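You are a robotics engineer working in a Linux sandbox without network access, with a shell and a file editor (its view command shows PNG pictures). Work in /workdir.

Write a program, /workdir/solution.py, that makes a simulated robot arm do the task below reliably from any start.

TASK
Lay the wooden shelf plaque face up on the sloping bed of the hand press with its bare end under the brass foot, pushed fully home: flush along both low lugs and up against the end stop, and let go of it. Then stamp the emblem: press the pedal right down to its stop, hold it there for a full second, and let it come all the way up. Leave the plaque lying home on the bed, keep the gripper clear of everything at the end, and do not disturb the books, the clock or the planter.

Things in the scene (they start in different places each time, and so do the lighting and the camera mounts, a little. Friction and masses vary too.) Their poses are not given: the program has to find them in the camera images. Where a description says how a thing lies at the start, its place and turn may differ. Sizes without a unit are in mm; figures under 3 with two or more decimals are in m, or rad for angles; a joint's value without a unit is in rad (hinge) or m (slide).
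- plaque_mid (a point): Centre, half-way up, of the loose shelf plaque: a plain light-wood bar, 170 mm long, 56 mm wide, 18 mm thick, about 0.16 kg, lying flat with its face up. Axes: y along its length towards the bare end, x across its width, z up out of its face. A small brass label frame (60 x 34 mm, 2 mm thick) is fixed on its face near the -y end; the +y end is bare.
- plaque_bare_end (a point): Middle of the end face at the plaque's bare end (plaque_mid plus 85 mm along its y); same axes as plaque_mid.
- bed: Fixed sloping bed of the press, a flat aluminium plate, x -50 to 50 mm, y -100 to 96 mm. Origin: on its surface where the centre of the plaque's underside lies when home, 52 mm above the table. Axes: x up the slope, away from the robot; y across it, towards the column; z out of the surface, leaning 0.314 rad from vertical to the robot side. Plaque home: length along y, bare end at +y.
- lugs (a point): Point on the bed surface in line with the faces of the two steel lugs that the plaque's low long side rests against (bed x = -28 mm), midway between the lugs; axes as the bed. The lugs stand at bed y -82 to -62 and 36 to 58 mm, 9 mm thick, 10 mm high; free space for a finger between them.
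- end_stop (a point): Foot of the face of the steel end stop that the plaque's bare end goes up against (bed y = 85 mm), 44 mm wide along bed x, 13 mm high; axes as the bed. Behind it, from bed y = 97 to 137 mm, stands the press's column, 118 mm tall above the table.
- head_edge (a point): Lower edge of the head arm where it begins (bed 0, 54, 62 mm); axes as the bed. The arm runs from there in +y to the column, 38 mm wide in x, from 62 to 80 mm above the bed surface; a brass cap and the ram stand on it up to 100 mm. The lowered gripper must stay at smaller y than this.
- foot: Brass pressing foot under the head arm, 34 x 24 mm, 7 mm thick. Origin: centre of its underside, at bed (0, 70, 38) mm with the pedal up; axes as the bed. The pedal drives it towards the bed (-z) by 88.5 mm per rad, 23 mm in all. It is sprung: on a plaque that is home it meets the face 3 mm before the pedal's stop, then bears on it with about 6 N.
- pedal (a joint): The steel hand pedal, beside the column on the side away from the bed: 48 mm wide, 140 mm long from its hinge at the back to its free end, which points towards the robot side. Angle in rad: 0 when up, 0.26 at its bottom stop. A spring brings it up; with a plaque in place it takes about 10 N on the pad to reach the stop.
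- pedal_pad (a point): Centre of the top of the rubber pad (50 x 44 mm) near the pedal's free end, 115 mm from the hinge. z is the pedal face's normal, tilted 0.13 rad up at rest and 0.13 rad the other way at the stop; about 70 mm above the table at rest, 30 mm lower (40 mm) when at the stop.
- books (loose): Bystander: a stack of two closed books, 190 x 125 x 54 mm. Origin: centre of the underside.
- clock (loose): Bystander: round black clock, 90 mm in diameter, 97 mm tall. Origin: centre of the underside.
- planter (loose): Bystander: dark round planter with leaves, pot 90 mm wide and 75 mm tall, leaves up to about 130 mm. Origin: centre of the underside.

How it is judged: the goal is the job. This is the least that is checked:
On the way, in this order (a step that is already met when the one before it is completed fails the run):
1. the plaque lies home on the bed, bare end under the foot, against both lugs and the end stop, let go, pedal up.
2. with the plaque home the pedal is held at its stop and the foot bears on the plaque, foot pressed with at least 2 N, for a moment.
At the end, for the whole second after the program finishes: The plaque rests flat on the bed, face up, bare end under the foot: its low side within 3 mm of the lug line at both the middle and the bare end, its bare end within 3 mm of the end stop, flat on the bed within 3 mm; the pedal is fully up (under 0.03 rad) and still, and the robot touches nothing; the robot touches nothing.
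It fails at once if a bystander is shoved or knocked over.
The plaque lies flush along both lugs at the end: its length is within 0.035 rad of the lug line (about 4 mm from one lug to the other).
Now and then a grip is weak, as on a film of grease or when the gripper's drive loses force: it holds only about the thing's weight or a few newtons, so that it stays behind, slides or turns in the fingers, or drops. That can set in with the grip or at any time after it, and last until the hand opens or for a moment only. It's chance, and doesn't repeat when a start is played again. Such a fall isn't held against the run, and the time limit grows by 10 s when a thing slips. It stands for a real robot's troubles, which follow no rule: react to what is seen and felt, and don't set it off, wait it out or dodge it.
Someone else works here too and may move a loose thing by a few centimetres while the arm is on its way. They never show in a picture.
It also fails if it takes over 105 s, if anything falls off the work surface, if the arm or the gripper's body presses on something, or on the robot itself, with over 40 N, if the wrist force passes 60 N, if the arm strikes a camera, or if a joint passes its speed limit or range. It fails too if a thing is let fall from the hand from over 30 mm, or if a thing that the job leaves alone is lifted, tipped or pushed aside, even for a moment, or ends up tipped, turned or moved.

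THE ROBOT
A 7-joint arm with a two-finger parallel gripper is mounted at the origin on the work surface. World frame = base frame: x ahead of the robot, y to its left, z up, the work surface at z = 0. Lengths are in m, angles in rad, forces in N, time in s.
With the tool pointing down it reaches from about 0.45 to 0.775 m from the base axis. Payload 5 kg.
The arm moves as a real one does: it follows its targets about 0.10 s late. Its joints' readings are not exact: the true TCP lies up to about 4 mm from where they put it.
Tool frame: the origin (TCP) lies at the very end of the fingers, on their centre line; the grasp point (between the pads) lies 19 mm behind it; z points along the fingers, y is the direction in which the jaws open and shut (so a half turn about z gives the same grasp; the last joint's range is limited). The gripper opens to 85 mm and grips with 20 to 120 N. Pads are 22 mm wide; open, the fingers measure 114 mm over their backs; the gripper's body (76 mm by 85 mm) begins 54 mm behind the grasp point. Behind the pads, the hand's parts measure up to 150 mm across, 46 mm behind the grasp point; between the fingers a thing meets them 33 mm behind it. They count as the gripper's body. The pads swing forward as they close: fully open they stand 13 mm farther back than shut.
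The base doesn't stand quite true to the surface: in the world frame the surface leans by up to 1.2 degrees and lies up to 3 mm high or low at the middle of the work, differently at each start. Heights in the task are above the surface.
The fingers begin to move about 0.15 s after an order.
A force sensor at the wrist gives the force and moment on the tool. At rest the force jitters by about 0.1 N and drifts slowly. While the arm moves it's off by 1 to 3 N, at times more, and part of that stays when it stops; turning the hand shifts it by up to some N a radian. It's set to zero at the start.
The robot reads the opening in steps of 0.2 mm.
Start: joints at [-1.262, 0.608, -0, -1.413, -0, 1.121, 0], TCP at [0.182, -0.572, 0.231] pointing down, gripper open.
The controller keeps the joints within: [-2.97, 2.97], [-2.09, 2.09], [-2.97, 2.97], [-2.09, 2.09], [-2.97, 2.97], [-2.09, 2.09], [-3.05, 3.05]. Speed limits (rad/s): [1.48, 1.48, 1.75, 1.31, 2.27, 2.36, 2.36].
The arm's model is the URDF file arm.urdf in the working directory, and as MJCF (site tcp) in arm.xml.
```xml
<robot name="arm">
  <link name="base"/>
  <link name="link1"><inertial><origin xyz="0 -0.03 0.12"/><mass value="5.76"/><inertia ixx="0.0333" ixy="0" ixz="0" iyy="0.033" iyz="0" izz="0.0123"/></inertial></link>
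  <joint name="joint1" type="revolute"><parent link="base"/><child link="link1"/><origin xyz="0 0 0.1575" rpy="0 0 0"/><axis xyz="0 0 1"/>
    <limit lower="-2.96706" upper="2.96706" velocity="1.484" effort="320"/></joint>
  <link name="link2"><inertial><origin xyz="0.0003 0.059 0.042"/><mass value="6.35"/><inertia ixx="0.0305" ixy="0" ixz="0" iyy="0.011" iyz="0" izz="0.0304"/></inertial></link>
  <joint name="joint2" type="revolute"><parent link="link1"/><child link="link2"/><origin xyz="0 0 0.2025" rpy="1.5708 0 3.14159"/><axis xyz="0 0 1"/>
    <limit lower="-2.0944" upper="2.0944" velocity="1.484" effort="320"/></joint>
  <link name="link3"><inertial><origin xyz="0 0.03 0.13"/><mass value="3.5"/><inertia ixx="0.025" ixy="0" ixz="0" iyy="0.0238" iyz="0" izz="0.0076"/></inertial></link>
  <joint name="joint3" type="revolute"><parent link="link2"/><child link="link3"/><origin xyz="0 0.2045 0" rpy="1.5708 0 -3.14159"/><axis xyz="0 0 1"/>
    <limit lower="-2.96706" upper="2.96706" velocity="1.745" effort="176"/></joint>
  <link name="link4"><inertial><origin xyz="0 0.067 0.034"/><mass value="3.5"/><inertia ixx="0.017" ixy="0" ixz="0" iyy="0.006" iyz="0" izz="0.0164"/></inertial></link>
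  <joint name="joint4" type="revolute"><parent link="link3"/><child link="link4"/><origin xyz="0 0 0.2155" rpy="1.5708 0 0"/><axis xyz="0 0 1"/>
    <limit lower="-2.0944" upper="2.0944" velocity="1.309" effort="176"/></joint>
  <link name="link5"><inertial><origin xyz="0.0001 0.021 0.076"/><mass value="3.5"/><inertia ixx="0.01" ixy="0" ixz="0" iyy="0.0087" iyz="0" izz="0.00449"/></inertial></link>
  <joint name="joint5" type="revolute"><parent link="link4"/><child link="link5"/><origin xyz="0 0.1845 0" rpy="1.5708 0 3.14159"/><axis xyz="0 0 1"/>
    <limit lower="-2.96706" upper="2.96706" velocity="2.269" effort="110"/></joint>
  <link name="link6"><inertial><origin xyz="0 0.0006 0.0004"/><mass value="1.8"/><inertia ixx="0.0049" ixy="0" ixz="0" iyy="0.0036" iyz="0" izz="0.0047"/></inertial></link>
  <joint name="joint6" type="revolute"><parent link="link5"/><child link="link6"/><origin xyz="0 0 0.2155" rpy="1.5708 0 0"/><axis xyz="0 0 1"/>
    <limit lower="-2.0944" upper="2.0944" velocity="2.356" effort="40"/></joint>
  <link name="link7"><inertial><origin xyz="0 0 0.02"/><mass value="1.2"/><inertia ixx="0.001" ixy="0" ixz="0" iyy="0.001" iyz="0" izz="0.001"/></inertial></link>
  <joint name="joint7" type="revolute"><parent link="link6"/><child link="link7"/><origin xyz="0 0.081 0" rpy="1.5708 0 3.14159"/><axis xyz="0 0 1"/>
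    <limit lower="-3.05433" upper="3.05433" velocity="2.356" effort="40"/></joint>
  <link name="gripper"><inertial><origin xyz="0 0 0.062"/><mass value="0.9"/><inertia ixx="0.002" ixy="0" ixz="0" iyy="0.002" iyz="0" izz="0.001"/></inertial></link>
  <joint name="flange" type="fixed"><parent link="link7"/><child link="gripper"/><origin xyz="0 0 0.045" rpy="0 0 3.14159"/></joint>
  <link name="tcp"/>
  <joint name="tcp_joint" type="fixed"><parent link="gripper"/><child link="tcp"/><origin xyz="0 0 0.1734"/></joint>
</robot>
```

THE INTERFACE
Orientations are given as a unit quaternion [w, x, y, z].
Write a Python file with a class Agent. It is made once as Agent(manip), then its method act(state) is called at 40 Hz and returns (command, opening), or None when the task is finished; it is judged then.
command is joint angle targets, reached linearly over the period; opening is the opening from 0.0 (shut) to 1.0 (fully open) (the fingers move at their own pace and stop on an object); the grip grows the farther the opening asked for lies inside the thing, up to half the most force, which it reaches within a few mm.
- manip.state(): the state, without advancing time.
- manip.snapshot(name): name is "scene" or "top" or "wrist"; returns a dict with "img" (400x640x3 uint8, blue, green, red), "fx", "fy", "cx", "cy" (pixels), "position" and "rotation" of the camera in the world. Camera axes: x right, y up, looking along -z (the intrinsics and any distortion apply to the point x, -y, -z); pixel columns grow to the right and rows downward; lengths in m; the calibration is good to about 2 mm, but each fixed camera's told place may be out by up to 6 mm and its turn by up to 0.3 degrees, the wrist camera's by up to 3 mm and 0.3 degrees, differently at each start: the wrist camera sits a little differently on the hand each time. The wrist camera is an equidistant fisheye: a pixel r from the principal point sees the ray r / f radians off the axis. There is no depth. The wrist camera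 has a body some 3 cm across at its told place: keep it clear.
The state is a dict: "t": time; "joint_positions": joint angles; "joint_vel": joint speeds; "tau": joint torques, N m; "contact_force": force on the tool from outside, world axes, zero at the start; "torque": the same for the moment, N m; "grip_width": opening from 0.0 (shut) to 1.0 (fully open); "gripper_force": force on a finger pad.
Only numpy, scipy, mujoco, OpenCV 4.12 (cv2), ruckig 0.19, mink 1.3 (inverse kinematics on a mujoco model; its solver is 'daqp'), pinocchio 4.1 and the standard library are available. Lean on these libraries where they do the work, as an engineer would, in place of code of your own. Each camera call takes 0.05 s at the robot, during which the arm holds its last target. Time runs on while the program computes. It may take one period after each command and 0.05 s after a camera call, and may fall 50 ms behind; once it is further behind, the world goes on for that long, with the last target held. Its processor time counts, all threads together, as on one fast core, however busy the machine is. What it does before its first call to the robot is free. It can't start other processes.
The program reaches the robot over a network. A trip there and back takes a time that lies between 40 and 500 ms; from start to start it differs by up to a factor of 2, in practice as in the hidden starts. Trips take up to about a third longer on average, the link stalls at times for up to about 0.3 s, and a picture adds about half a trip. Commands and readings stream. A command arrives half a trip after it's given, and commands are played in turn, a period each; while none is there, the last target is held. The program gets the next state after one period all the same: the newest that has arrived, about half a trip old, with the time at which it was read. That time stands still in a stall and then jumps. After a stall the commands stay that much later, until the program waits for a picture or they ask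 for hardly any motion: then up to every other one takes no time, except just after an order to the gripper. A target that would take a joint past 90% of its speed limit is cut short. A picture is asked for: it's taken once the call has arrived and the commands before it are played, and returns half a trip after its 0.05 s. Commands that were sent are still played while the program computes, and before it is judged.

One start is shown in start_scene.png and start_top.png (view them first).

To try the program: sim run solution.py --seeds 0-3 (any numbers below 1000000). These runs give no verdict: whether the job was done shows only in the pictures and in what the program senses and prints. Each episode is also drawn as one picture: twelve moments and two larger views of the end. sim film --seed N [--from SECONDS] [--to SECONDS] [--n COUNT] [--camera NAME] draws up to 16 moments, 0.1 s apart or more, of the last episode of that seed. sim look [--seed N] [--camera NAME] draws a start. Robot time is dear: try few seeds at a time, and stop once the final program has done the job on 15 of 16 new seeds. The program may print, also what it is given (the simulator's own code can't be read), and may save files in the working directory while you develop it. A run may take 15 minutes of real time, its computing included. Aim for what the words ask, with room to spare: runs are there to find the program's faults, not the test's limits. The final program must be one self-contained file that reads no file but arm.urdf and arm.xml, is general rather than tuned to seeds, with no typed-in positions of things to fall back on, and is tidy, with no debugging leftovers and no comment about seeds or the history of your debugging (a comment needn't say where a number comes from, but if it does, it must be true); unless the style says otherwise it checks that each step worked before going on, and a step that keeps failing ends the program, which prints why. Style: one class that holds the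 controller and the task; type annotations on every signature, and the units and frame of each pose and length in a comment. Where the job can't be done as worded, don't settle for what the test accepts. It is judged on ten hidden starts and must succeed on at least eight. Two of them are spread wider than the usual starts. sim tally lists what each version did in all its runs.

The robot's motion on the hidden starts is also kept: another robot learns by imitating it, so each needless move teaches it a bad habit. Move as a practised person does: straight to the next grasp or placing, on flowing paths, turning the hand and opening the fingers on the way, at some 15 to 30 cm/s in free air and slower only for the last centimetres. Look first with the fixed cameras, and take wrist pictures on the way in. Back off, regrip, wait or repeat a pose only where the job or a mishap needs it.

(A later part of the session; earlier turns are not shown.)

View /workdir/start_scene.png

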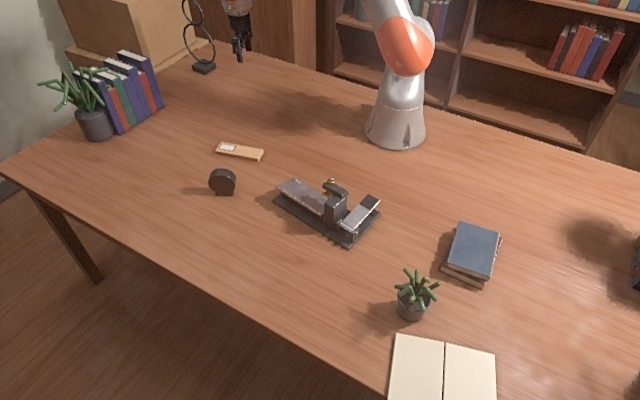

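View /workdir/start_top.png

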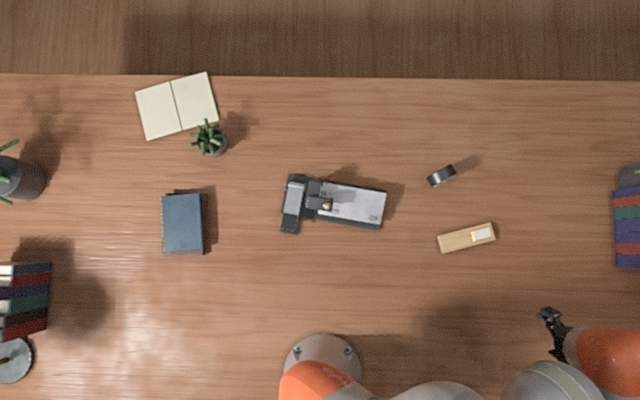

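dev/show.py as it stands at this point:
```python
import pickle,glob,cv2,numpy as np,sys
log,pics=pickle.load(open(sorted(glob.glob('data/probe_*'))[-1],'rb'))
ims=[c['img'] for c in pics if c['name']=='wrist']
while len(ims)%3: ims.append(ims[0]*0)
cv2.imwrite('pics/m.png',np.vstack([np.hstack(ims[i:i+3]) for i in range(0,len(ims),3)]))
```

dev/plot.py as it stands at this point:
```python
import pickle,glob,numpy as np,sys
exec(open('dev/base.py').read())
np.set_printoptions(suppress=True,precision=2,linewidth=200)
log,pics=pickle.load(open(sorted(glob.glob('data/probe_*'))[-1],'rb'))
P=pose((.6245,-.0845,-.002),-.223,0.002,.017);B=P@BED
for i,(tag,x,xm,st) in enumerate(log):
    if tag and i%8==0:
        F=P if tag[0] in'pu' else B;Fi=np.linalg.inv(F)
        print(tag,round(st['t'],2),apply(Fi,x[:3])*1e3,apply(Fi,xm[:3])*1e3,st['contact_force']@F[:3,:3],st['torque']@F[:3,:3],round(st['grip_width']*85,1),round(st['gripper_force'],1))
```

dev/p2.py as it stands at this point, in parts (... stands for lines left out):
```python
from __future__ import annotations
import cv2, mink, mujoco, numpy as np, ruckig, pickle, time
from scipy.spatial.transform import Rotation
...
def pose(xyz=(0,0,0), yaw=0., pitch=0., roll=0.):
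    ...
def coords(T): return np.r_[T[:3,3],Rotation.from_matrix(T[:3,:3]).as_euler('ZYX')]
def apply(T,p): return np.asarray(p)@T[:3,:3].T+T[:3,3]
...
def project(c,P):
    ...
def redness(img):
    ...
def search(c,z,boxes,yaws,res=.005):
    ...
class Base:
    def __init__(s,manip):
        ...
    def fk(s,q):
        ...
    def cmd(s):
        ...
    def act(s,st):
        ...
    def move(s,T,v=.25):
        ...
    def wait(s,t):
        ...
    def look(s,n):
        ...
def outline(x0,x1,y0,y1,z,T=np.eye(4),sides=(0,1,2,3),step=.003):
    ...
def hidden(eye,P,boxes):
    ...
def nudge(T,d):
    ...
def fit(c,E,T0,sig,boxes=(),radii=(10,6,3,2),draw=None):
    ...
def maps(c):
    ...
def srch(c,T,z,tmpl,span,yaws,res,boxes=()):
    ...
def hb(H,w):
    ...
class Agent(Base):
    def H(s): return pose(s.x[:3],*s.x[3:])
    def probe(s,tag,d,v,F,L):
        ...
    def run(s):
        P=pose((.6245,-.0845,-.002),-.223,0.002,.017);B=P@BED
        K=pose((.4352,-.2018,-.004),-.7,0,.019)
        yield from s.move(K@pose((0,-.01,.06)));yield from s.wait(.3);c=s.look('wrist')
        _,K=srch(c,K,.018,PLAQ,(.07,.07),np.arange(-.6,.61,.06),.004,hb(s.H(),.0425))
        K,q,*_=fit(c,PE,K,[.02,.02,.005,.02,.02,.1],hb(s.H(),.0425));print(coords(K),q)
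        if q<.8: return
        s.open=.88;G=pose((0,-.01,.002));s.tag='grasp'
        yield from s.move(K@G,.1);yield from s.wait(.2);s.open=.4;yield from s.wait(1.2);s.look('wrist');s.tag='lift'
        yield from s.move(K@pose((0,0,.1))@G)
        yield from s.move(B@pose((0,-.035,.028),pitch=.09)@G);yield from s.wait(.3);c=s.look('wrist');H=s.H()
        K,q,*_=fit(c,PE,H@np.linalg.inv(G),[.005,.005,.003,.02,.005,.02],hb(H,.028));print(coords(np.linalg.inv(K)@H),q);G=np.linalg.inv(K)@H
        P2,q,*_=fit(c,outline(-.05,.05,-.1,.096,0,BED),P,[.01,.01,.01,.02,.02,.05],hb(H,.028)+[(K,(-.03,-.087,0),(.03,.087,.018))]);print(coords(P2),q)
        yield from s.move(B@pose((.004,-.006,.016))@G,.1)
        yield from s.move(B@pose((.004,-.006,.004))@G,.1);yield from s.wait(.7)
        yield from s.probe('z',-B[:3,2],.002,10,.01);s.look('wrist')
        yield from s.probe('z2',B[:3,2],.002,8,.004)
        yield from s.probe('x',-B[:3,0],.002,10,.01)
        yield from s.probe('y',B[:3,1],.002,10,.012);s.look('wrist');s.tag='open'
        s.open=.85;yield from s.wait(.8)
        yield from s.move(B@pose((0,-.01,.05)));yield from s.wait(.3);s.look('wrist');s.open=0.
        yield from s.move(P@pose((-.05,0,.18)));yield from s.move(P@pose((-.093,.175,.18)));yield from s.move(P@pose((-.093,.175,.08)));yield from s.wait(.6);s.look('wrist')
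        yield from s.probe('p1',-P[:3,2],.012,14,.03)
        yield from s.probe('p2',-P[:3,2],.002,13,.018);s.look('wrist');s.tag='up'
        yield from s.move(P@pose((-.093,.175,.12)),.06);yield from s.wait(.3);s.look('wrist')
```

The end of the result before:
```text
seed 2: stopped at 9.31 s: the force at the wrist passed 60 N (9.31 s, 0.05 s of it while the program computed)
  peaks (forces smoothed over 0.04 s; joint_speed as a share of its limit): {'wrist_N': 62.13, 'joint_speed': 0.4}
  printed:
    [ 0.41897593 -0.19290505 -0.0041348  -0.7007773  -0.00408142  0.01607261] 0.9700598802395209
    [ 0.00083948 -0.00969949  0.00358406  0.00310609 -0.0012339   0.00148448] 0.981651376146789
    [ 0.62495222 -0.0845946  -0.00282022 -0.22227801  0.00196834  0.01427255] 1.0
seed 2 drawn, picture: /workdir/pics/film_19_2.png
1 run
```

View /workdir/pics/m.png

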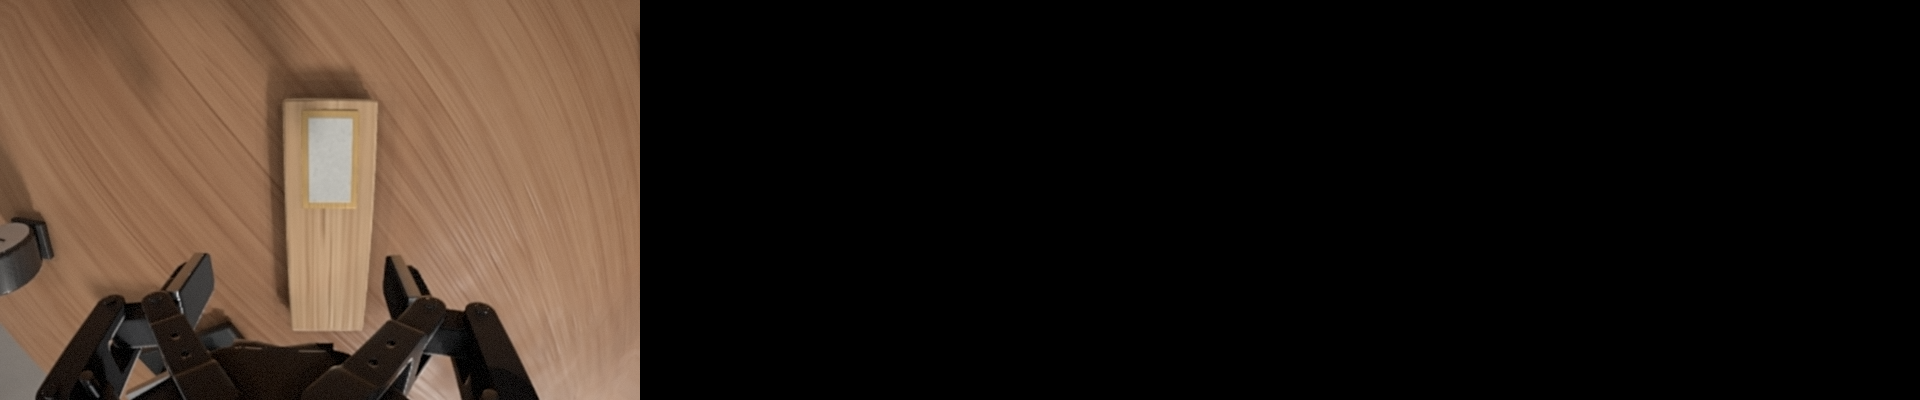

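```bash
cd /workdir; sim film --seed 2 --from 8.3 --to 9.31 --n 6 --camera wrist;  sim film --seed 2 --from 8.3 --to 9.31 --n 4 --camera scene
```

```text
picture: /workdir/pics/part_0_2.png
picture: /workdir/pics/part_1_2.png
```

View /workdir/pics/part_0_2.png

View /workdir/pics/film_19_2.png

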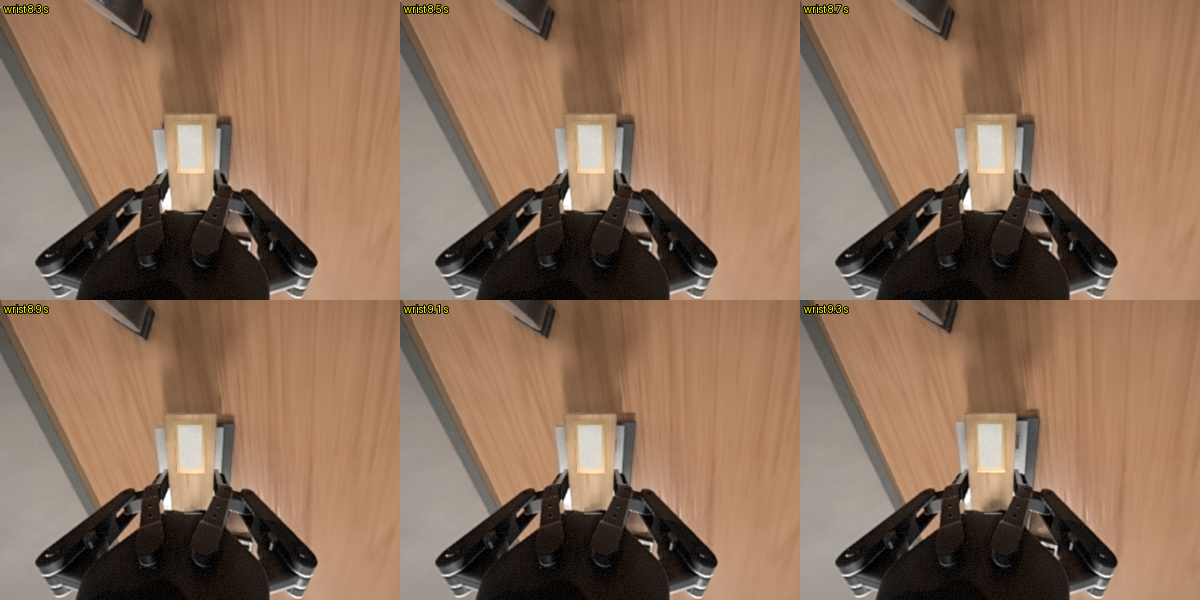

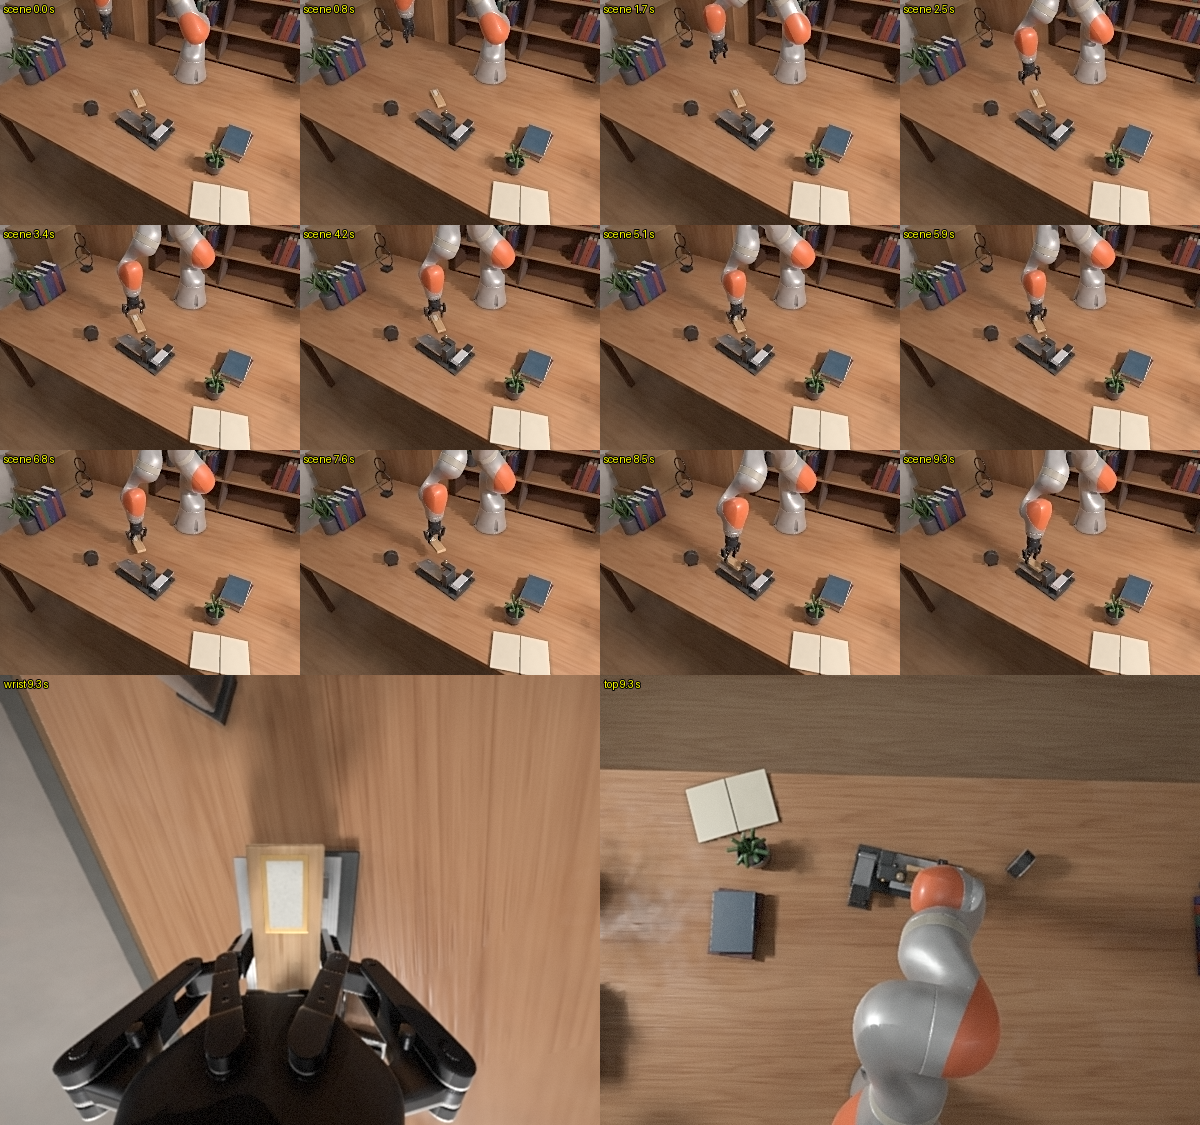

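```bash
cd /workdir; sed -i 's/B@pose((.004,-.006,.016))/B@pose((.004,-.033,.005))/' dev/p2.py; sim run dev/p2.py --seeds 2; python dev/show.py; python dev/plot.py
```

View /workdir/pics/m.png

```text
seed 2: ran (44.76 s, 0.05 s of it while the program computed)
  peaks (forces smoothed over 0.04 s; joint_speed as a share of its limit): {'wrist_N': 34.77, 'joint_speed': 0.68}
  printed:
    [ 0.41897593 -0.19290505 -0.0041348  -0.7007773  -0.00408142  0.01607261] 0.9700598802395209
    [ 0.00083948 -0.00969949  0.00358406  0.00310609 -0.0012339   0.00148448] 0.981651376146789
    [ 0.62495222 -0.0845946  -0.00282022 -0.22227801  0.00196834  0.01427255] 1.0
    z 0.004999999999998998 [-18.54618456   2.7445394   31.23827773]
    z2 0.0007999999999998398 [ 18.1487289   -2.54746591 -29.3275523 ]
    x 0.006550000000005463 [16.68076332 -3.63126679 -0.41891208]
    y 0.007499999999999739 [ -6.49068049 -16.95210878   4.60005712]
    p1 0.030299999999999747 [-3.24780865  0.57742257  2.64647963]
    p2 0.01069999999999935 [-3.45716083 -2.07693665 20.67939244]
seed 2 drawn, picture: /workdir/pics/film_20_2.png
1 run
grasp 3.51 [-154.5  -164.98   56.79] [-153.32 -165.15   58.5 ] [-0.33 -0.77  0.28] [0.01 0.01 0.01] 85.1 0.0
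grasp 3.73 [-162.22 -163.84   45.52] [-153.33 -165.15   58.5 ] [-0.38 -0.8   0.49] [-0.01  0.01  0.02] 85.1 0.0
grasp 3.92 [-173.34 -162.19   29.31] [-155.01 -164.92   55.9 ] [-0.15 -0.49  0.89] [-0.01 -0.01  0.01] 75.6 0.0
grasp 4.12 [-183.32 -160.71   14.75] [-163.38 -163.67   43.7 ] [-0.67 -1.05  0.75] [-0.01 -0.    0.03] 74.7 0.0
grasp 4.33 [-187.65 -160.07    8.43] [-174.92 -161.95   26.94] [-0.06 -0.43 -0.24] [0.01 0.01 0.02] 74.7 0.0
grasp 4.49 [-187.65 -160.07    8.43] [-182.65 -160.79   15.75] [-1.24 -0.23  0.43] [0.   0.02 0.01] 74.7 0.0
grasp 4.72 [-187.65 -160.07    8.43] [-187.55 -160.06    8.7 ] [-0.3  -0.8   0.11] [0.01 0.01 0.01] 74.7 0.0
grasp 4.92 [-187.65 -160.07    8.43] [-187.65 -160.07    8.44] [-0.33 -0.74  0.3 ] [0.01 0.01 0.01] 74.7 0.0
grasp 5.13 [-187.65 -160.07    8.43] [-187.44 -160.1     8.71] [ 2.65  0.36 23.59] [ 0.21  0.88 -0.04] 54.4 58.5
grasp 5.31 [-187.65 -160.07    8.43] [-187.44 -160.09    8.71] [ 2.96  0.43 24.16] [ 0.21  0.89 -0.03] 54.4 58.5
grasp 5.53 [-187.65 -160.07    8.43] [-187.44 -160.09    8.71] [ 2.89  0.28 24.16] [ 0.21  0.89 -0.03] 54.4 58.5
lift 6.17 [-187.5  -160.06    8.92] [-187.44 -160.09    8.71] [ 3.    0.34 24.27] [ 0.21  0.91 -0.04] 54.4 58.5
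lift 6.33 [-178.27 -159.92   38.65] [-187.43 -160.1     8.71] [ 3.01  0.29 24.13] [ 0.22  0.9  -0.04] 54.4 58.5
lift 6.58 [-164.1 -159.7   84.3] [-186.26 -159.99   13.86] [-1.53 -0.83 -4.26] [-0.    0.03  0.01] 54.2 63.4
lift 6.77 [-157.82 -159.47  103.85] [-177.68 -159.89   40.7 ] [-0.95  0.1  -4.15] [-0.01  0.02  0.02] 54.2 63.4
lift 6.96 [-144.47 -149.8    97.61] [-164.89 -159.76   81.13] [-0.25 -0.5  -0.04] [-0.01  0.01  0.03] 54.2 63.4
lift 7.17 [-115.58 -128.87   84.11] [-157.21 -159.1   102.77] [-1.35 -1.29 -0.36] [-0.05  0.07  0.03] 54.2 63.4
lift 7.38 [ -78.91 -102.3    66.96] [-142.38 -148.44   96.6 ] [-2.32 -1.43 -0.76] [-0.04  0.1   0.02] 54.2 63.4
lift 7.53 [-42.24 -75.74  49.82] [-122.69 -134.23   87.38] [-0.43 -0.52 -0.47] [-0.01  0.12  0.  ] 54.2 63.5
lift 7.76 [-13.35 -54.8   36.32] [ -81.12 -104.12   67.96] [-2.4  -0.64 -1.56] [0.03 0.15 0.  ] 54.2 63.5
lift 7.97 [ -0.01 -45.14  30.08] [-41.74 -75.45  49.53] [-0.98 -0.55 -0.67] [0.04 0.21 0.01] 54.2 63.5
lift 8.18 [  0.18 -45.    29.99] [-12.54 -54.18  35.94] [ 0.38 -0.55 -0.96] [0.04 0.22 0.01] 54.2 63.5
lift 8.78 [  0.66 -44.76  27.77] [  0.09 -45.01  29.95] [-0.72 -0.54 -1.34] [-0.02  0.31  0.02] 54.2 63.5
lift 8.98 [  3.2  -43.51  16.12] [  0.11 -45.    29.94] [-0.64 -0.62 -1.06] [-0.01  0.32  0.02] 54.2 63.5
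lift 9.18 [  4.84 -42.7    8.58] [  1.16 -44.56  25.71] [-0.15 -0.41 -1.05] [-0.02  0.34  0.01] 54.2 63.5
lift 9.38 [  4.84 -33.2    8.23] [  3.44 -43.33  14.42] [-0.91 -0.53 -1.08] [-0.02  0.41  0.01] 54.2 63.5
lift 9.53 [  4.84 -18.51   7.69] [  4.45 -42.65   9.16] [-0.89 -1.11 -1.71] [-0.06  0.45  0.03] 54.2 63.5
lift 9.79 [  4.84 -15.7    7.58] [  4.74 -30.09   8.07] [-0.76 -1.13 -1.24] [-0.03  0.44  0.01] 54.2 63.5
lift 9.93 [  4.84 -15.7    7.58] [  4.73 -22.85   7.8 ] [-0.76 -1.86 -1.4 ] [-0.08  0.43  0.03] 54.2 63.5
lift 10.18 [  4.84 -15.7    7.58] [  4.74 -15.78   7.55] [-0.78 -0.69 -1.26] [-0.02  0.43  0.02] 54.2 63.5
z 10.39 [  4.84 -15.7    7.53] [  4.74 -15.71   7.54] [-0.67 -0.53 -1.27] [-0.01  0.44  0.02] 54.2 63.5
z 10.59 [  4.84 -15.7    7.13] [  4.74 -15.7    7.54] [-0.64 -0.65 -1.25] [-0.03  0.43  0.02] 54.2 63.5
z 10.78 [  4.84 -15.7    6.73] [  4.75 -15.71   7.39] [-0.64 -0.5  -1.31] [-0.02  0.43  0.02] 54.2 63.5
z 10.96 [  4.84 -15.7    6.33] [  4.74 -15.7    7.09] [-0.59 -0.75 -1.33] [-0.02  0.43  0.02] 54.2 63.5
z 11.18 [  4.84 -15.7    5.93] [  4.74 -15.71   6.57] [-0.57 -0.66 -1.25] [-0.03  0.43  0.01] 54.2 63.5
z 11.35 [  4.84 -15.7    5.53] [  4.74 -15.71   6.23] [-0.65 -0.66 -1.13] [-0.03  0.43  0.01] 54.2 63.5
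z 11.58 [  4.84 -15.7    5.13] [  4.74 -15.71   5.77] [-0.58 -0.68 -1.4 ] [-0.03  0.44  0.02] 54.2 63.5
z 11.78 [  4.84 -15.7    4.73] [  4.73 -15.7    5.38] [-0.54 -0.6  -1.11] [-0.02  0.44  0.01] 54.2 63.5
z 11.92 [  4.84 -15.7    4.33] [  4.74 -15.71   5.12] [-0.67 -0.5  -0.96] [-0.02  0.44  0.01] 54.2 63.5
z 12.18 [  4.84 -15.7    3.93] [  4.74 -15.71   4.58] [-0.52 -0.48 -1.13] [-0.02  0.44  0.01] 54.2 63.5
z 12.35 [  4.84 -15.7    3.53] [  4.74 -15.7    4.27] [-0.45 -0.57 -1.18] [-0.01  0.44  0.01] 54.2 63.5
z 12.56 [  4.84 -15.7    3.13] [  4.74 -15.71   3.86] [-0.62 -0.58 -1.06] [-0.02  0.44  0.02] 54.2 63.5
z 12.78 [  4.84 -15.7    2.73] [  4.75 -15.71   3.4 ] [-0.74 -0.7   0.04] [0.01 0.44 0.02] 54.2 63.6
z 12.99 [  4.84 -15.7    2.58] [  4.78 -15.71   3.2 ] [-6.31 -1.3  21.28] [-0.06  1.13  0.02] 54.2 66.1
z 13.18 [  4.84 -15.7    2.58] [  4.81 -15.71   3.08] [-9.67 -1.54 34.59] [-0.09  1.39  0.03] 54.2 67.6
z 13.38 [  4.84 -15.7    2.58] [  4.98 -15.7    3.08] [-8.84 -1.5  34.05] [-0.09  1.32  0.06] 54.2 67.4
z 13.57 [  4.84 -15.7    2.58] [  4.98 -15.7    3.08] [-8.81 -1.46 34.01] [-0.09  1.33  0.06] 54.2 67.4
z 13.78 [  4.84 -15.7    2.58] [  4.97 -15.7    3.07] [-8.7 -1.3 34.1] [-0.09  1.33  0.05] 54.2 67.4
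z2 14.43 [  4.84 -15.7    2.83] [  4.97 -15.7    3.07] [-8.87 -1.43 33.93] [-0.09  1.33  0.06] 54.2 67.4
z2 14.64 [  4.84 -15.7    3.23] [  4.99 -15.7    3.08] [-8.76 -1.3  33.67] [-0.1   1.3   0.07] 54.2 67.4
z2 14.77 [  4.84 -15.7    3.38] [  4.96 -15.71   3.19] [-5.45 -1.14 20.83] [-0.05  0.92  0.06] 54.2 66.0
z2 15.03 [  4.84 -15.7    3.38] [  4.9  -15.69   3.38] [-0.36 -0.65  0.62] [0.04 0.31 0.01] 54.2 63.7
z2 15.22 [  4.84 -15.7    3.38] [  4.84 -15.69   3.38] [-0.39 -0.58  0.48] [0.04 0.33 0.02] 54.2 63.7
z2 15.44 [  4.84 -15.7    3.38] [  4.84 -15.69   3.39] [-0.39 -0.43  0.48] [0.05 0.32 0.01] 54.2 63.7
z2 15.57 [  4.84 -15.7    3.38] [  4.84 -15.7    3.39] [-0.5  -0.31  0.49] [0.05 0.33 0.01] 54.2 63.7
x 15.78 [  4.59 -15.7    3.38] [  4.84 -15.69   3.39] [-0.45 -0.45  0.35] [0.05 0.33 0.  ] 54.2 63.7
x 16.04 [  4.19 -15.7    3.38] [  4.82 -15.69   3.39] [-0.51 -0.55  0.51] [0.05 0.34 0.  ] 54.2 63.7
x 16.17 [  3.79 -15.7    3.38] [  4.63 -15.68   3.39] [-0.52 -0.51  0.4 ] [0.05 0.34 0.02] 54.2 63.7
x 16.4 [  3.39 -15.7    3.38] [  4.16 -15.7    3.39] [-0.33 -0.45  0.29] [ 0.04  0.34 -0.01] 54.2 63.7
x 16.63 [  2.99 -15.7    3.38] [  3.72 -15.69   3.38] [-0.54 -0.35  0.49] [0.05 0.34 0.01] 54.2 63.7
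x 16.79 [  2.59 -15.7    3.38] [  3.4  -15.7    3.38] [-0.38 -0.56  0.23] [0.04 0.33 0.  ] 54.2 63.7
x 17.0 [  2.19 -15.7    3.38] [  3.04 -15.7    3.38] [-0.29 -0.65  0.1 ] [0.04 0.34 0.01] 54.2 63.7
x 17.19 [  1.79 -15.7    3.38] [  2.79 -15.7    3.38] [-0.44 -0.61  0.18] [0.05 0.34 0.01] 54.2 63.7
x 17.4 [  1.39 -15.7    3.38] [  2.38 -15.7    3.38] [-0.53 -0.44  0.05] [0.05 0.34 0.01] 54.2 63.7
x 17.63 [  0.99 -15.7    3.38] [  1.91 -15.69   3.38] [-0.39 -0.61  0.01] [ 0.05  0.34 -0.01] 54.2 63.6
x 17.81 [  0.59 -15.7    3.38] [  1.57 -15.7    3.38] [-0.38 -0.43  0.02] [0.05 0.35 0.  ] 54.2 63.6
x 18.03 [  0.19 -15.7    3.38] [  1.1  -15.69   3.37] [-0.39 -0.6   0.13] [0.04 0.36 0.01] 54.2 63.6
x 18.23 [ -0.21 -15.7    3.38] [  0.73 -15.7    3.38] [ 0.32 -0.48 -0.11] [ 0.03  0.23 -0.01] 54.2 63.6
x 18.43 [ -0.61 -15.7    3.38] [  0.61 -15.69   3.43] [ 2.8 -0.3 -0.9] [ 0.03 -0.3  -0.11] 54.2 63.5
x 18.63 [ -1.01 -15.7    3.38] [  0.53 -15.69   3.48] [ 5.4  -0.27 -2.07] [ 0.03 -0.89 -0.13] 54.2 63.5
x 18.79 [ -1.41 -15.7    3.38] [  0.48 -15.68   3.54] [ 7.44 -0.3  -2.52] [ 0.02 -1.36 -0.12] 54.2 63.6
x 18.97 [ -1.71 -15.7    3.38] [  0.42 -15.69   3.59] [ 9.74 -0.23 -3.49] [ 0.   -1.88 -0.12] 54.2 63.7
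x 19.23 [ -1.71 -15.7    3.38] [  0.32 -15.68   3.67] [13.05 -0.39 -4.19] [-0.01 -2.62 -0.12] 54.2 63.9
x 19.43 [ -1.71 -15.7    3.38] [  0.25 -15.68   3.73] [15.34 -0.42 -4.84] [-0.01 -3.16 -0.13] 54.2 64.0
x 19.62 [ -1.71 -15.7    3.38] [  0.25 -15.69   3.75] [15.59 -0.48 -5.02] [-0.01 -3.22 -0.13] 54.2 64.0
x 19.77 [ -1.71 -15.7    3.38] [  0.24 -15.68   3.75] [15.78 -0.28 -4.94] [-0.02 -3.23 -0.12] 54.2 64.0
y 20.03 [ -1.71 -15.6    3.38] [  0.24 -15.68   3.75] [15.74 -0.42 -4.88] [-0.02 -3.22 -0.12] 54.2 64.0
y 20.24 [ -1.71 -15.2    3.38] [  0.25 -15.69   3.75] [15.63 -0.45 -4.99] [-0.03 -3.23 -0.12] 54.2 64.0
y 20.38 [ -1.71 -14.8    3.38] [  0.24 -15.66   3.75] [15.57 -1.81 -4.68] [-0.29 -3.21 -0.1 ] 54.2 64.1
y 20.62 [ -1.71 -14.4    3.38] [  0.24 -15.46   3.79] [15.2  -3.47 -1.3 ] [-0.67 -3.02 -0.07] 54.2 64.4
y 20.83 [ -1.71 -14.     3.38] [  0.24 -15.04   3.8 ] [15.06 -3.68 -1.18] [-0.68 -2.99 -0.06] 54.2 64.4
y 20.99 [ -1.71 -13.6    3.38] [  0.23 -14.73   3.8 ] [15.02 -3.74 -1.24] [-0.71 -3.   -0.07] 54.2 64.4
y 21.17 [ -1.71 -13.2    3.38] [  0.24 -14.38   3.8 ] [15.07 -3.69 -1.04] [-0.7  -2.99 -0.07] 54.2 64.4
y 21.43 [ -1.71 -12.8    3.38] [  0.22 -13.85   3.79] [14.99 -3.64 -1.16] [-0.72 -2.98 -0.07] 54.2 64.4
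y 21.63 [ -1.71 -12.4    3.38] [  0.22 -13.43   3.79] [14.9  -3.72 -1.2 ] [-0.72 -2.97 -0.08] 54.2 64.4
y 21.82 [ -1.71 -12.     3.38] [  0.22 -13.05   3.79] [15.08 -3.89 -1.14] [-0.71 -2.96 -0.08] 54.2 64.4
y 22.01 [ -1.71 -11.6    3.38] [  0.21 -12.69   3.79] [15.12 -3.9  -1.14] [-0.72 -2.95 -0.07] 54.2 64.4
y 22.22 [ -1.71 -11.2    3.38] [  0.21 -12.27   3.79] [15.09 -3.72 -1.15] [-0.7  -2.95 -0.07] 54.2 64.4
y 22.43 [ -1.71 -10.8    3.38] [  0.2  -11.83   3.79] [14.9  -3.92 -1.08] [-0.72 -2.93 -0.07] 54.2 64.4
y 22.63 [ -1.71 -10.4    3.38] [  0.2  -11.43   3.79] [14.8  -3.84 -1.12] [-0.71 -2.93 -0.06] 54.2 64.4
y 22.83 [ -1.71 -10.     3.38] [  0.19 -11.03   3.78] [14.55 -3.87 -1.05] [-0.71 -2.92 -0.07] 54.2 64.4
y 23.03 [-1.71 -9.6   3.38] [  0.19 -10.63   3.79] [14.76 -3.88 -1.09] [-0.7  -2.91 -0.06] 54.2 64.4
y 23.2 [-1.71 -9.2   3.38] [  0.17 -10.3    3.78] [14.76 -3.73 -0.95] [-0.7  -2.9  -0.06] 54.2 64.4
y 23.42 [-1.71 -8.8   3.38] [ 0.18 -9.92  3.78] [14.61 -5.24 -0.9 ] [-1.   -2.91 -0.04] 54.2 64.4
y 23.62 [-1.71 -8.4   3.38] [ 0.17 -9.85  3.78] [14.76 -9.05 -0.53] [-1.78 -2.93  0.01] 54.2 64.4
y 23.81 [-1.71 -8.2   3.38] [ 0.18 -9.78  3.78] [ 14.62 -12.9   -0.21] [-2.53 -2.94  0.06] 54.2 64.5
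y 24.01 [-1.71 -8.2   3.38] [ 0.18 -9.7   3.78] [ 14.74 -16.57   0.07] [-3.33 -2.96  0.12] 54.2 64.5
y 24.24 [-1.71 -8.2   3.38] [ 0.18 -9.68  3.78] [ 14.79 -18.12   0.21] [-3.65 -2.96  0.14] 54.2 64.5
y 24.43 [-1.71 -8.2   3.38] [ 0.17 -9.67  3.77] [ 14.78 -18.18   0.34] [-3.66 -2.97  0.14] 54.2 64.5
y 24.62 [-1.71 -8.2   3.38] [ 0.18 -9.68  3.78] [ 14.89 -18.13   0.35] [-3.66 -2.97  0.14] 54.2 64.5
open 25.25 [-1.71 -8.2   3.38] [ 0.18 -9.67  3.78] [ 14.72 -18.22   0.22] [-3.65 -2.96  0.15] 54.2 64.5
open 25.45 [-1.71 -8.2   3.38] [ 0.18 -9.67  3.78] [ 14.76 -18.16   0.21] [-3.66 -2.97  0.15] 54.2 64.5
open 25.67 [-1.71 -8.2   3.38] [-1.64 -8.3   3.42] [-0.35 -0.33  0.33] [0.   0.36 0.01] 69.3 0.0
open 25.87 [-1.71 -8.2   3.38] [-1.71 -8.2   3.39] [-0.07 -0.59  0.22] [-0.01  0.35  0.02] 72.4 0.0
open 26.05 [-1.53 -8.39  8.23] [-1.72 -8.19  3.38] [-0.1  -0.57  0.33] [-0.    0.34  0.01] 72.4 0.0
open 26.26 [-0.6  -9.37 33.59] [-1.72 -8.21  3.42] [-0.17 -0.68 -0.01] [-0.02  0.34  0.02] 72.4 0.0
open 26.37 [  0. -10.  50.] [-1.82 -8.39  6.45] [-0.61 -0.45 -1.73] [-0.01  0.34  0.01] 72.4 0.0
open 26.64 [  0. -10.  50.] [-0.32 -9.29 32.28] [ 0.05 -0.6   1.32] [-0.01  0.34  0.02] 72.4 0.0
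open 27.27 [-1.15 -8.57 62.47] [ -0. -10.  50.] [-0.3  -0.55  0.08] [-0.01  0.33  0.01] 72.4 0.0
open 27.5 [ -5.42  -3.25 108.87] [-0.29 -9.89 50.73] [-1.1  -0.65 -1.95] [-0.01  0.37  0.02] 72.4 0.0
open 27.68 [ -8.02   0.   137.18] [-1.79 -8.58 62.98] [-1.92 -0.98 -3.11] [-0.03  0.35  0.01] 55.7 0.0
open 27.91 [-11.74  15.92 138.39] [ -5.38  -3.02 110.78] [0.48 0.1  1.35] [-0.    0.09  0.02] 21.8 0.0
open 28.06 [-20.79  54.66 141.33] [ -7.11  -0.29 133.61] [ 0.99 -1.38  1.83] [-0.02 -0.    0.02] 0.6 0.0
open 28.3 [-32.02 102.69 144.98] [-12.01  17.37 138.45] [-0.04 -2.09  0.3 ] [-0.05 -0.02  0.03] 0.0 0.0
open 28.49 [-42.26 146.5  148.3 ] [-20.54  54.19 141.26] [-0.19  0.08 -0.04] [-0.03 -0.01  0.01] 0.0 0.0
open 28.68 [-48.35 172.56 150.28] [-30.83  98.15 144.6 ] [ 0.95 -0.24 -0.71] [-0.01 -0.01  0.01] 0.0 0.0
open 28.87 [-52.66 175.   138.94] [-40.34 138.9  147.69] [ 0.12  0.73 -0.19] [0.04 0.01 0.  ] 0.0 0.0
open 29.1 [-67.37 175.    93.66] [-48.06 171.37 150.18] [-0.14  0.64 -0.02] [ 0.08  0.03 -0.02] 0.0 0.0
open 29.28 [-79.14 175.    57.39] [-51.92 175.04 140.44] [ 0.19 -0.36  2.05] [-0.01 -0.   -0.01] 0.0 0.0
open 29.49 [-79.8  175.    55.36] [-66.18 175.09  96.58] [ 1.07 -0.32 -0.47] [-0.01 -0.    0.01] 0.0 0.0
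open 29.68 [-79.8  175.    55.36] [-78.18 174.92  61.01] [-1.51 -0.28 -2.13] [-0.01 -0.01  0.01] 0.0 0.0
open 29.89 [-79.8  175.    55.36] [-79.83 174.97  55.43] [-0.44 -0.66  0.17] [ 0.   -0.    0.01] 0.0 0.0
p1 30.52 [-93.  175.   77.9] [-93. 175.  80.] [-0.53 -0.54  0.03] [-0.01 -0.01  0.01] 0.0 0.0
p1 30.63 [-93.  175.   75.5] [-92.99 175.01  79.96] [-0.59 -0.63  0.27] [ 0.   -0.02  0.01] 0.0 0.0
p1 30.91 [-93.  175.   73.1] [-93.02 174.99  77.72] [-0.2  -0.66 -0.08] [-0.01 -0.    0.  ] 0.0 0.0
p1 31.12 [-93.  175.   70.7] [-92.97 175.    77.2 ] [-0.05 -0.62  0.22] [-0.01 -0.02  0.01] 0.0 0.0
p1 31.31 [-93.  175.   68.3] [-93.   175.    75.04] [-0.06 -0.72  0.31] [-0.01 -0.01  0.01] 0.0 0.0
p1 31.5 [-93.  175.   65.9] [-92.99 175.    72.75] [-0.26 -0.53  0.09] [-0.01 -0.    0.01] 0.0 0.0
p1 31.73 [-93.  175.   63.5] [-93.03 175.    70.05] [-0.91 -0.46  0.95] [-0.02  0.13 -0.  ] 0.0 0.3
p1 31.88 [-93.  175.   61.1] [-93.04 175.    68.16] [-0.9  -0.34  0.83] [-0.01  0.14  0.02] 0.0 0.4
p1 32.12 [-93.  175.   58.7] [-93.06 175.01  65.26] [-1.47 -0.71  1.11] [-0.02  0.25  0.01] 0.0 0.5
p1 32.32 [-93.  175.   56.3] [-93.08 175.01  62.95] [-1.23 -0.19  1.38] [-0.02  0.24  0.  ] 0.0 0.6
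p1 32.48 [-93.  175.   53.9] [-93.09 175.01  61.05] [-1.9  -0.57  1.79] [-0.02  0.35  0.01] 0.0 0.7
p1 32.71 [-93.  175.   51.5] [-93.12 175.    58.25] [-2.37 -0.6   2.04] [-0.03  0.41 -0.  ] 0.0 0.9
p1 32.92 [-93.  175.   49.7] [-93.13 175.    55.75] [-2.62 -0.83  2.24] [-0.05  0.43  0.  ] 0.0 1.1
p1 33.12 [-93.  175.   49.7] [-93.19 174.99  53.34] [-3.01 -0.65  2.33] [-0.05  0.57 -0.  ] -0.0 1.3
p1 33.31 [-93.  175.   49.7] [-93.23 174.98  51.03] [-3.45 -0.78  2.59] [-0.06  0.67  0.02] -0.0 1.4
p1 33.52 [-93.  175.   49.7] [-93.25 174.99  49.72] [-3.46 -0.72  2.8 ] [-0.07  0.68  0.01] -0.0 1.4
p1 33.72 [-93.  175.   49.7] [-93.25 174.99  49.69] [-3.64 -0.65  2.8 ] [-0.07  0.7   0.01] -0.0 1.4
p2 33.88 [-93.  175.   49.6] [-93.25 174.98  49.69] [-3.7  -0.76  2.82] [-0.07  0.69  0.01] -0.0 1.4
p2 34.08 [-93.  175.   49.2] [-93.25 174.99  49.68] [-3.58 -0.73  2.83] [-0.06  0.7   0.  ] -0.0 1.4
p2 34.32 [-93.  175.   48.8] [-93.25 174.99  49.47] [-3.49 -0.68  2.88] [-0.06  0.71  0.  ] -0.0 1.5
p2 34.47 [-93.  175.   48.4] [-93.25 174.99  49.2 ] [-3.46 -0.65  2.75] [-0.07  0.71  0.01] -0.0 1.5
p2 34.71 [-93. 175.  48.] [-93.25 174.99  48.73] [-3.63 -0.8   2.8 ] [-0.07  0.71  0.01] -0.0 1.5
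p2 34.87 [-93.  175.   47.6] [-93.25 174.99  48.4 ] [-3.63 -0.83  3.  ] [-0.07  0.72  0.01] -0.0 1.5
p2 35.12 [-93.  175.   47.2] [-93.26 174.99  47.87] [-3.71 -0.79  2.75] [-0.08  0.71 -0.01] -0.0 1.6
p2 35.32 [-93.  175.   46.8] [-93.26 174.98  47.47] [-3.47 -0.75  3.  ] [-0.08  0.71  0.01] -0.0 1.6
p2 35.52 [-93.  175.   46.4] [-93.26 174.98  47.06] [-3.72 -0.72  3.  ] [-0.08  0.71 -0.  ] -0.0 1.6
p2 35.7 [-93. 175.  46.] [-93.25 174.99  46.72] [-3.59 -0.85  3.04] [-0.09  0.72 -0.  ] -0.0 1.6
p2 35.9 [-93.  175.   45.6] [-93.24 174.98  46.33] [-3.4  -0.77  3.09] [-0.09  0.72  0.01] -0.0 1.6
p2 36.11 [-93.  175.   45.2] [-93.25 174.98  45.88] [-3.65 -0.55  3.1 ] [-0.09  0.71  0.01] -0.0 1.7
p2 36.27 [-93.  175.   44.8] [-93.24 174.98  45.61] [-3.59 -0.82  3.21] [-0.09  0.69 -0.  ] -0.0 1.7
p2 36.48 [-93.  175.   44.4] [-93.23 174.98  45.17] [-3.59 -0.99  3.3 ] [-0.1   0.67  0.01] -0.0 1.7
p2 36.73 [-93. 175.  44.] [-93.23 174.98  44.67] [-3.55 -0.98  3.66] [-0.1   0.67  0.01] -0.0 2.0
p2 36.92 [-93.  175.   43.6] [-93.21 174.99  44.37] [-3.94 -1.13  5.77] [-0.15  0.79  0.  ] -0.0 3.0
p2 37.09 [-93.  175.   43.2] [-93.2  174.99  44.06] [-3.81 -1.13  5.99] [-0.15  0.79  0.01] -0.0 3.1
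p2 37.28 [-93.  175.   42.8] [-93.19 174.99  43.66] [-3.81 -1.05  6.34] [-0.17  0.79 -0.  ] -0.0 3.3
p2 37.5 [-93.  175.   42.4] [-93.19 174.99  43.29] [-3.89 -1.14  6.6 ] [-0.18  0.79  0.01] -0.0 3.4
p2 37.59 [-93. 175.  42.] [-93.18 174.99  43.11] [-3.9  -1.25  6.95] [-0.19  0.79  0.01] -0.0 3.5
p2 37.92 [-93.  175.   41.6] [-93.16 174.99  42.57] [-3.77 -1.43  7.4 ] [-0.2   0.78  0.01] -0.0 3.7
p2 38.12 [-93.  175.   41.2] [-93.16 174.99  42.12] [-3.71 -1.2   7.26] [-0.2   0.77  0.01] -0.0 3.9
p2 38.3 [-93.  175.   40.8] [-93.14 174.99  41.68] [-3.95 -1.45  7.89] [-0.22  0.75  0.01] -0.0 4.1
p2 38.52 [-93.  175.   40.4] [-93.12 174.99  41.22] [-3.67 -1.44  8.26] [-0.23  0.74 -0.  ] -0.0 4.3
p2 38.69 [-93. 175.  40.] [-93.11 175.    40.89] [-3.76 -1.54  8.56] [-0.23  0.72  0.  ] -0.0 4.4
p2 38.9 [-93.  175.   39.6] [-93.08 175.01  40.53] [-4.2  -1.58 11.04] [-0.29  0.81 -0.  ] -0.0 5.6
p2 39.09 [-93.  175.   39.2] [-93.03 175.01  40.24] [-4.68 -1.99 14.48] [-0.37  0.93  0.  ] -0.0 7.5
p2 39.29 [-93. 175.  39.] [-92.99 175.02  39.96] [-5.47 -2.48 18.16] [-0.45  1.08  0.  ] -0.0 9.3
p2 39.48 [-93. 175.  39.] [-92.95 175.03  39.66] [-6.26 -2.98 22.15] [-0.55  1.23 -0.  ] -0.0 11.4
p2 39.71 [-93. 175.  39.] [-92.92 175.04  39.56] [-6.53 -3.04 23.48] [-0.58  1.3   0.  ] -0.0 12.1
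p2 39.89 [-93. 175.  39.] [-92.92 175.04  39.55] [-6.53 -3.08 23.43] [-0.58  1.3  -0.01] -0.0 12.1
p2 40.12 [-93. 175.  39.] [-92.93 175.03  39.55] [-6.62 -3.2  23.6 ] [-0.58  1.29 -0.01] -0.0 12.1
up 40.75 [-93.   175.    39.59] [-92.92 175.03  39.55] [-6.67 -3.22 23.51] [-0.59  1.31  0.  ] -0.0 12.1
up 40.92 [-93.   175.    43.92] [-92.92 175.03  39.55] [-6.53 -2.99 23.41] [-0.59  1.3   0.  ] -0.0 12.1
up 41.15 [-93.   175.    51.66] [-93.12 174.97  41.06] [-4.03 -1.63  7.81] [-0.27  0.77  0.  ] -0.0 4.3
up 41.31 [-93.   175.    61.82] [-93.22 174.93  45.05] [-2.47 -1.07  2.58] [-0.13  0.47  0.  ] -0.0 1.5
up 41.56 [-93.   175.    73.45] [-93.12 174.96  54.23] [-1.51 -1.9   2.47] [-0.17  0.34  0.  ] -0.0 1.0
up 41.73 [-93.   175.    85.55] [-92.87 174.99  61.64] [ 0.42 -0.12  0.45] [-0.01 -0.23  0.  ] -0.0 0.5
up 41.96 [-93.   175.    97.18] [-92.99 175.    74.25] [-0.    0.08 -0.14] [-0.01 -0.01  0.  ] 0.0 0.0
up 42.15 [-93.   175.   107.34] [-92.99 175.    85.81] [-0.13 -0.63 -0.45] [-0.   -0.01  0.01] 0.0 0.0
up 42.29 [-93.   175.   115.08] [-92.98 175.    94.12] [-0.14 -0.59  0.31] [-0.01 -0.01  0.  ] 0.0 0.0
up 42.54 [-93.   175.   119.41] [-92.98 175.01 107.1 ] [-0.11 -0.58  0.23] [-0.02 -0.01  0.  ] 0.0 0.0
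up 42.74 [-93. 175. 120.] [-92.97 175.01 114.85] [-0.62 -0.25  0.04] [-0.01 -0.01 -0.  ] 0.0 0.0
```

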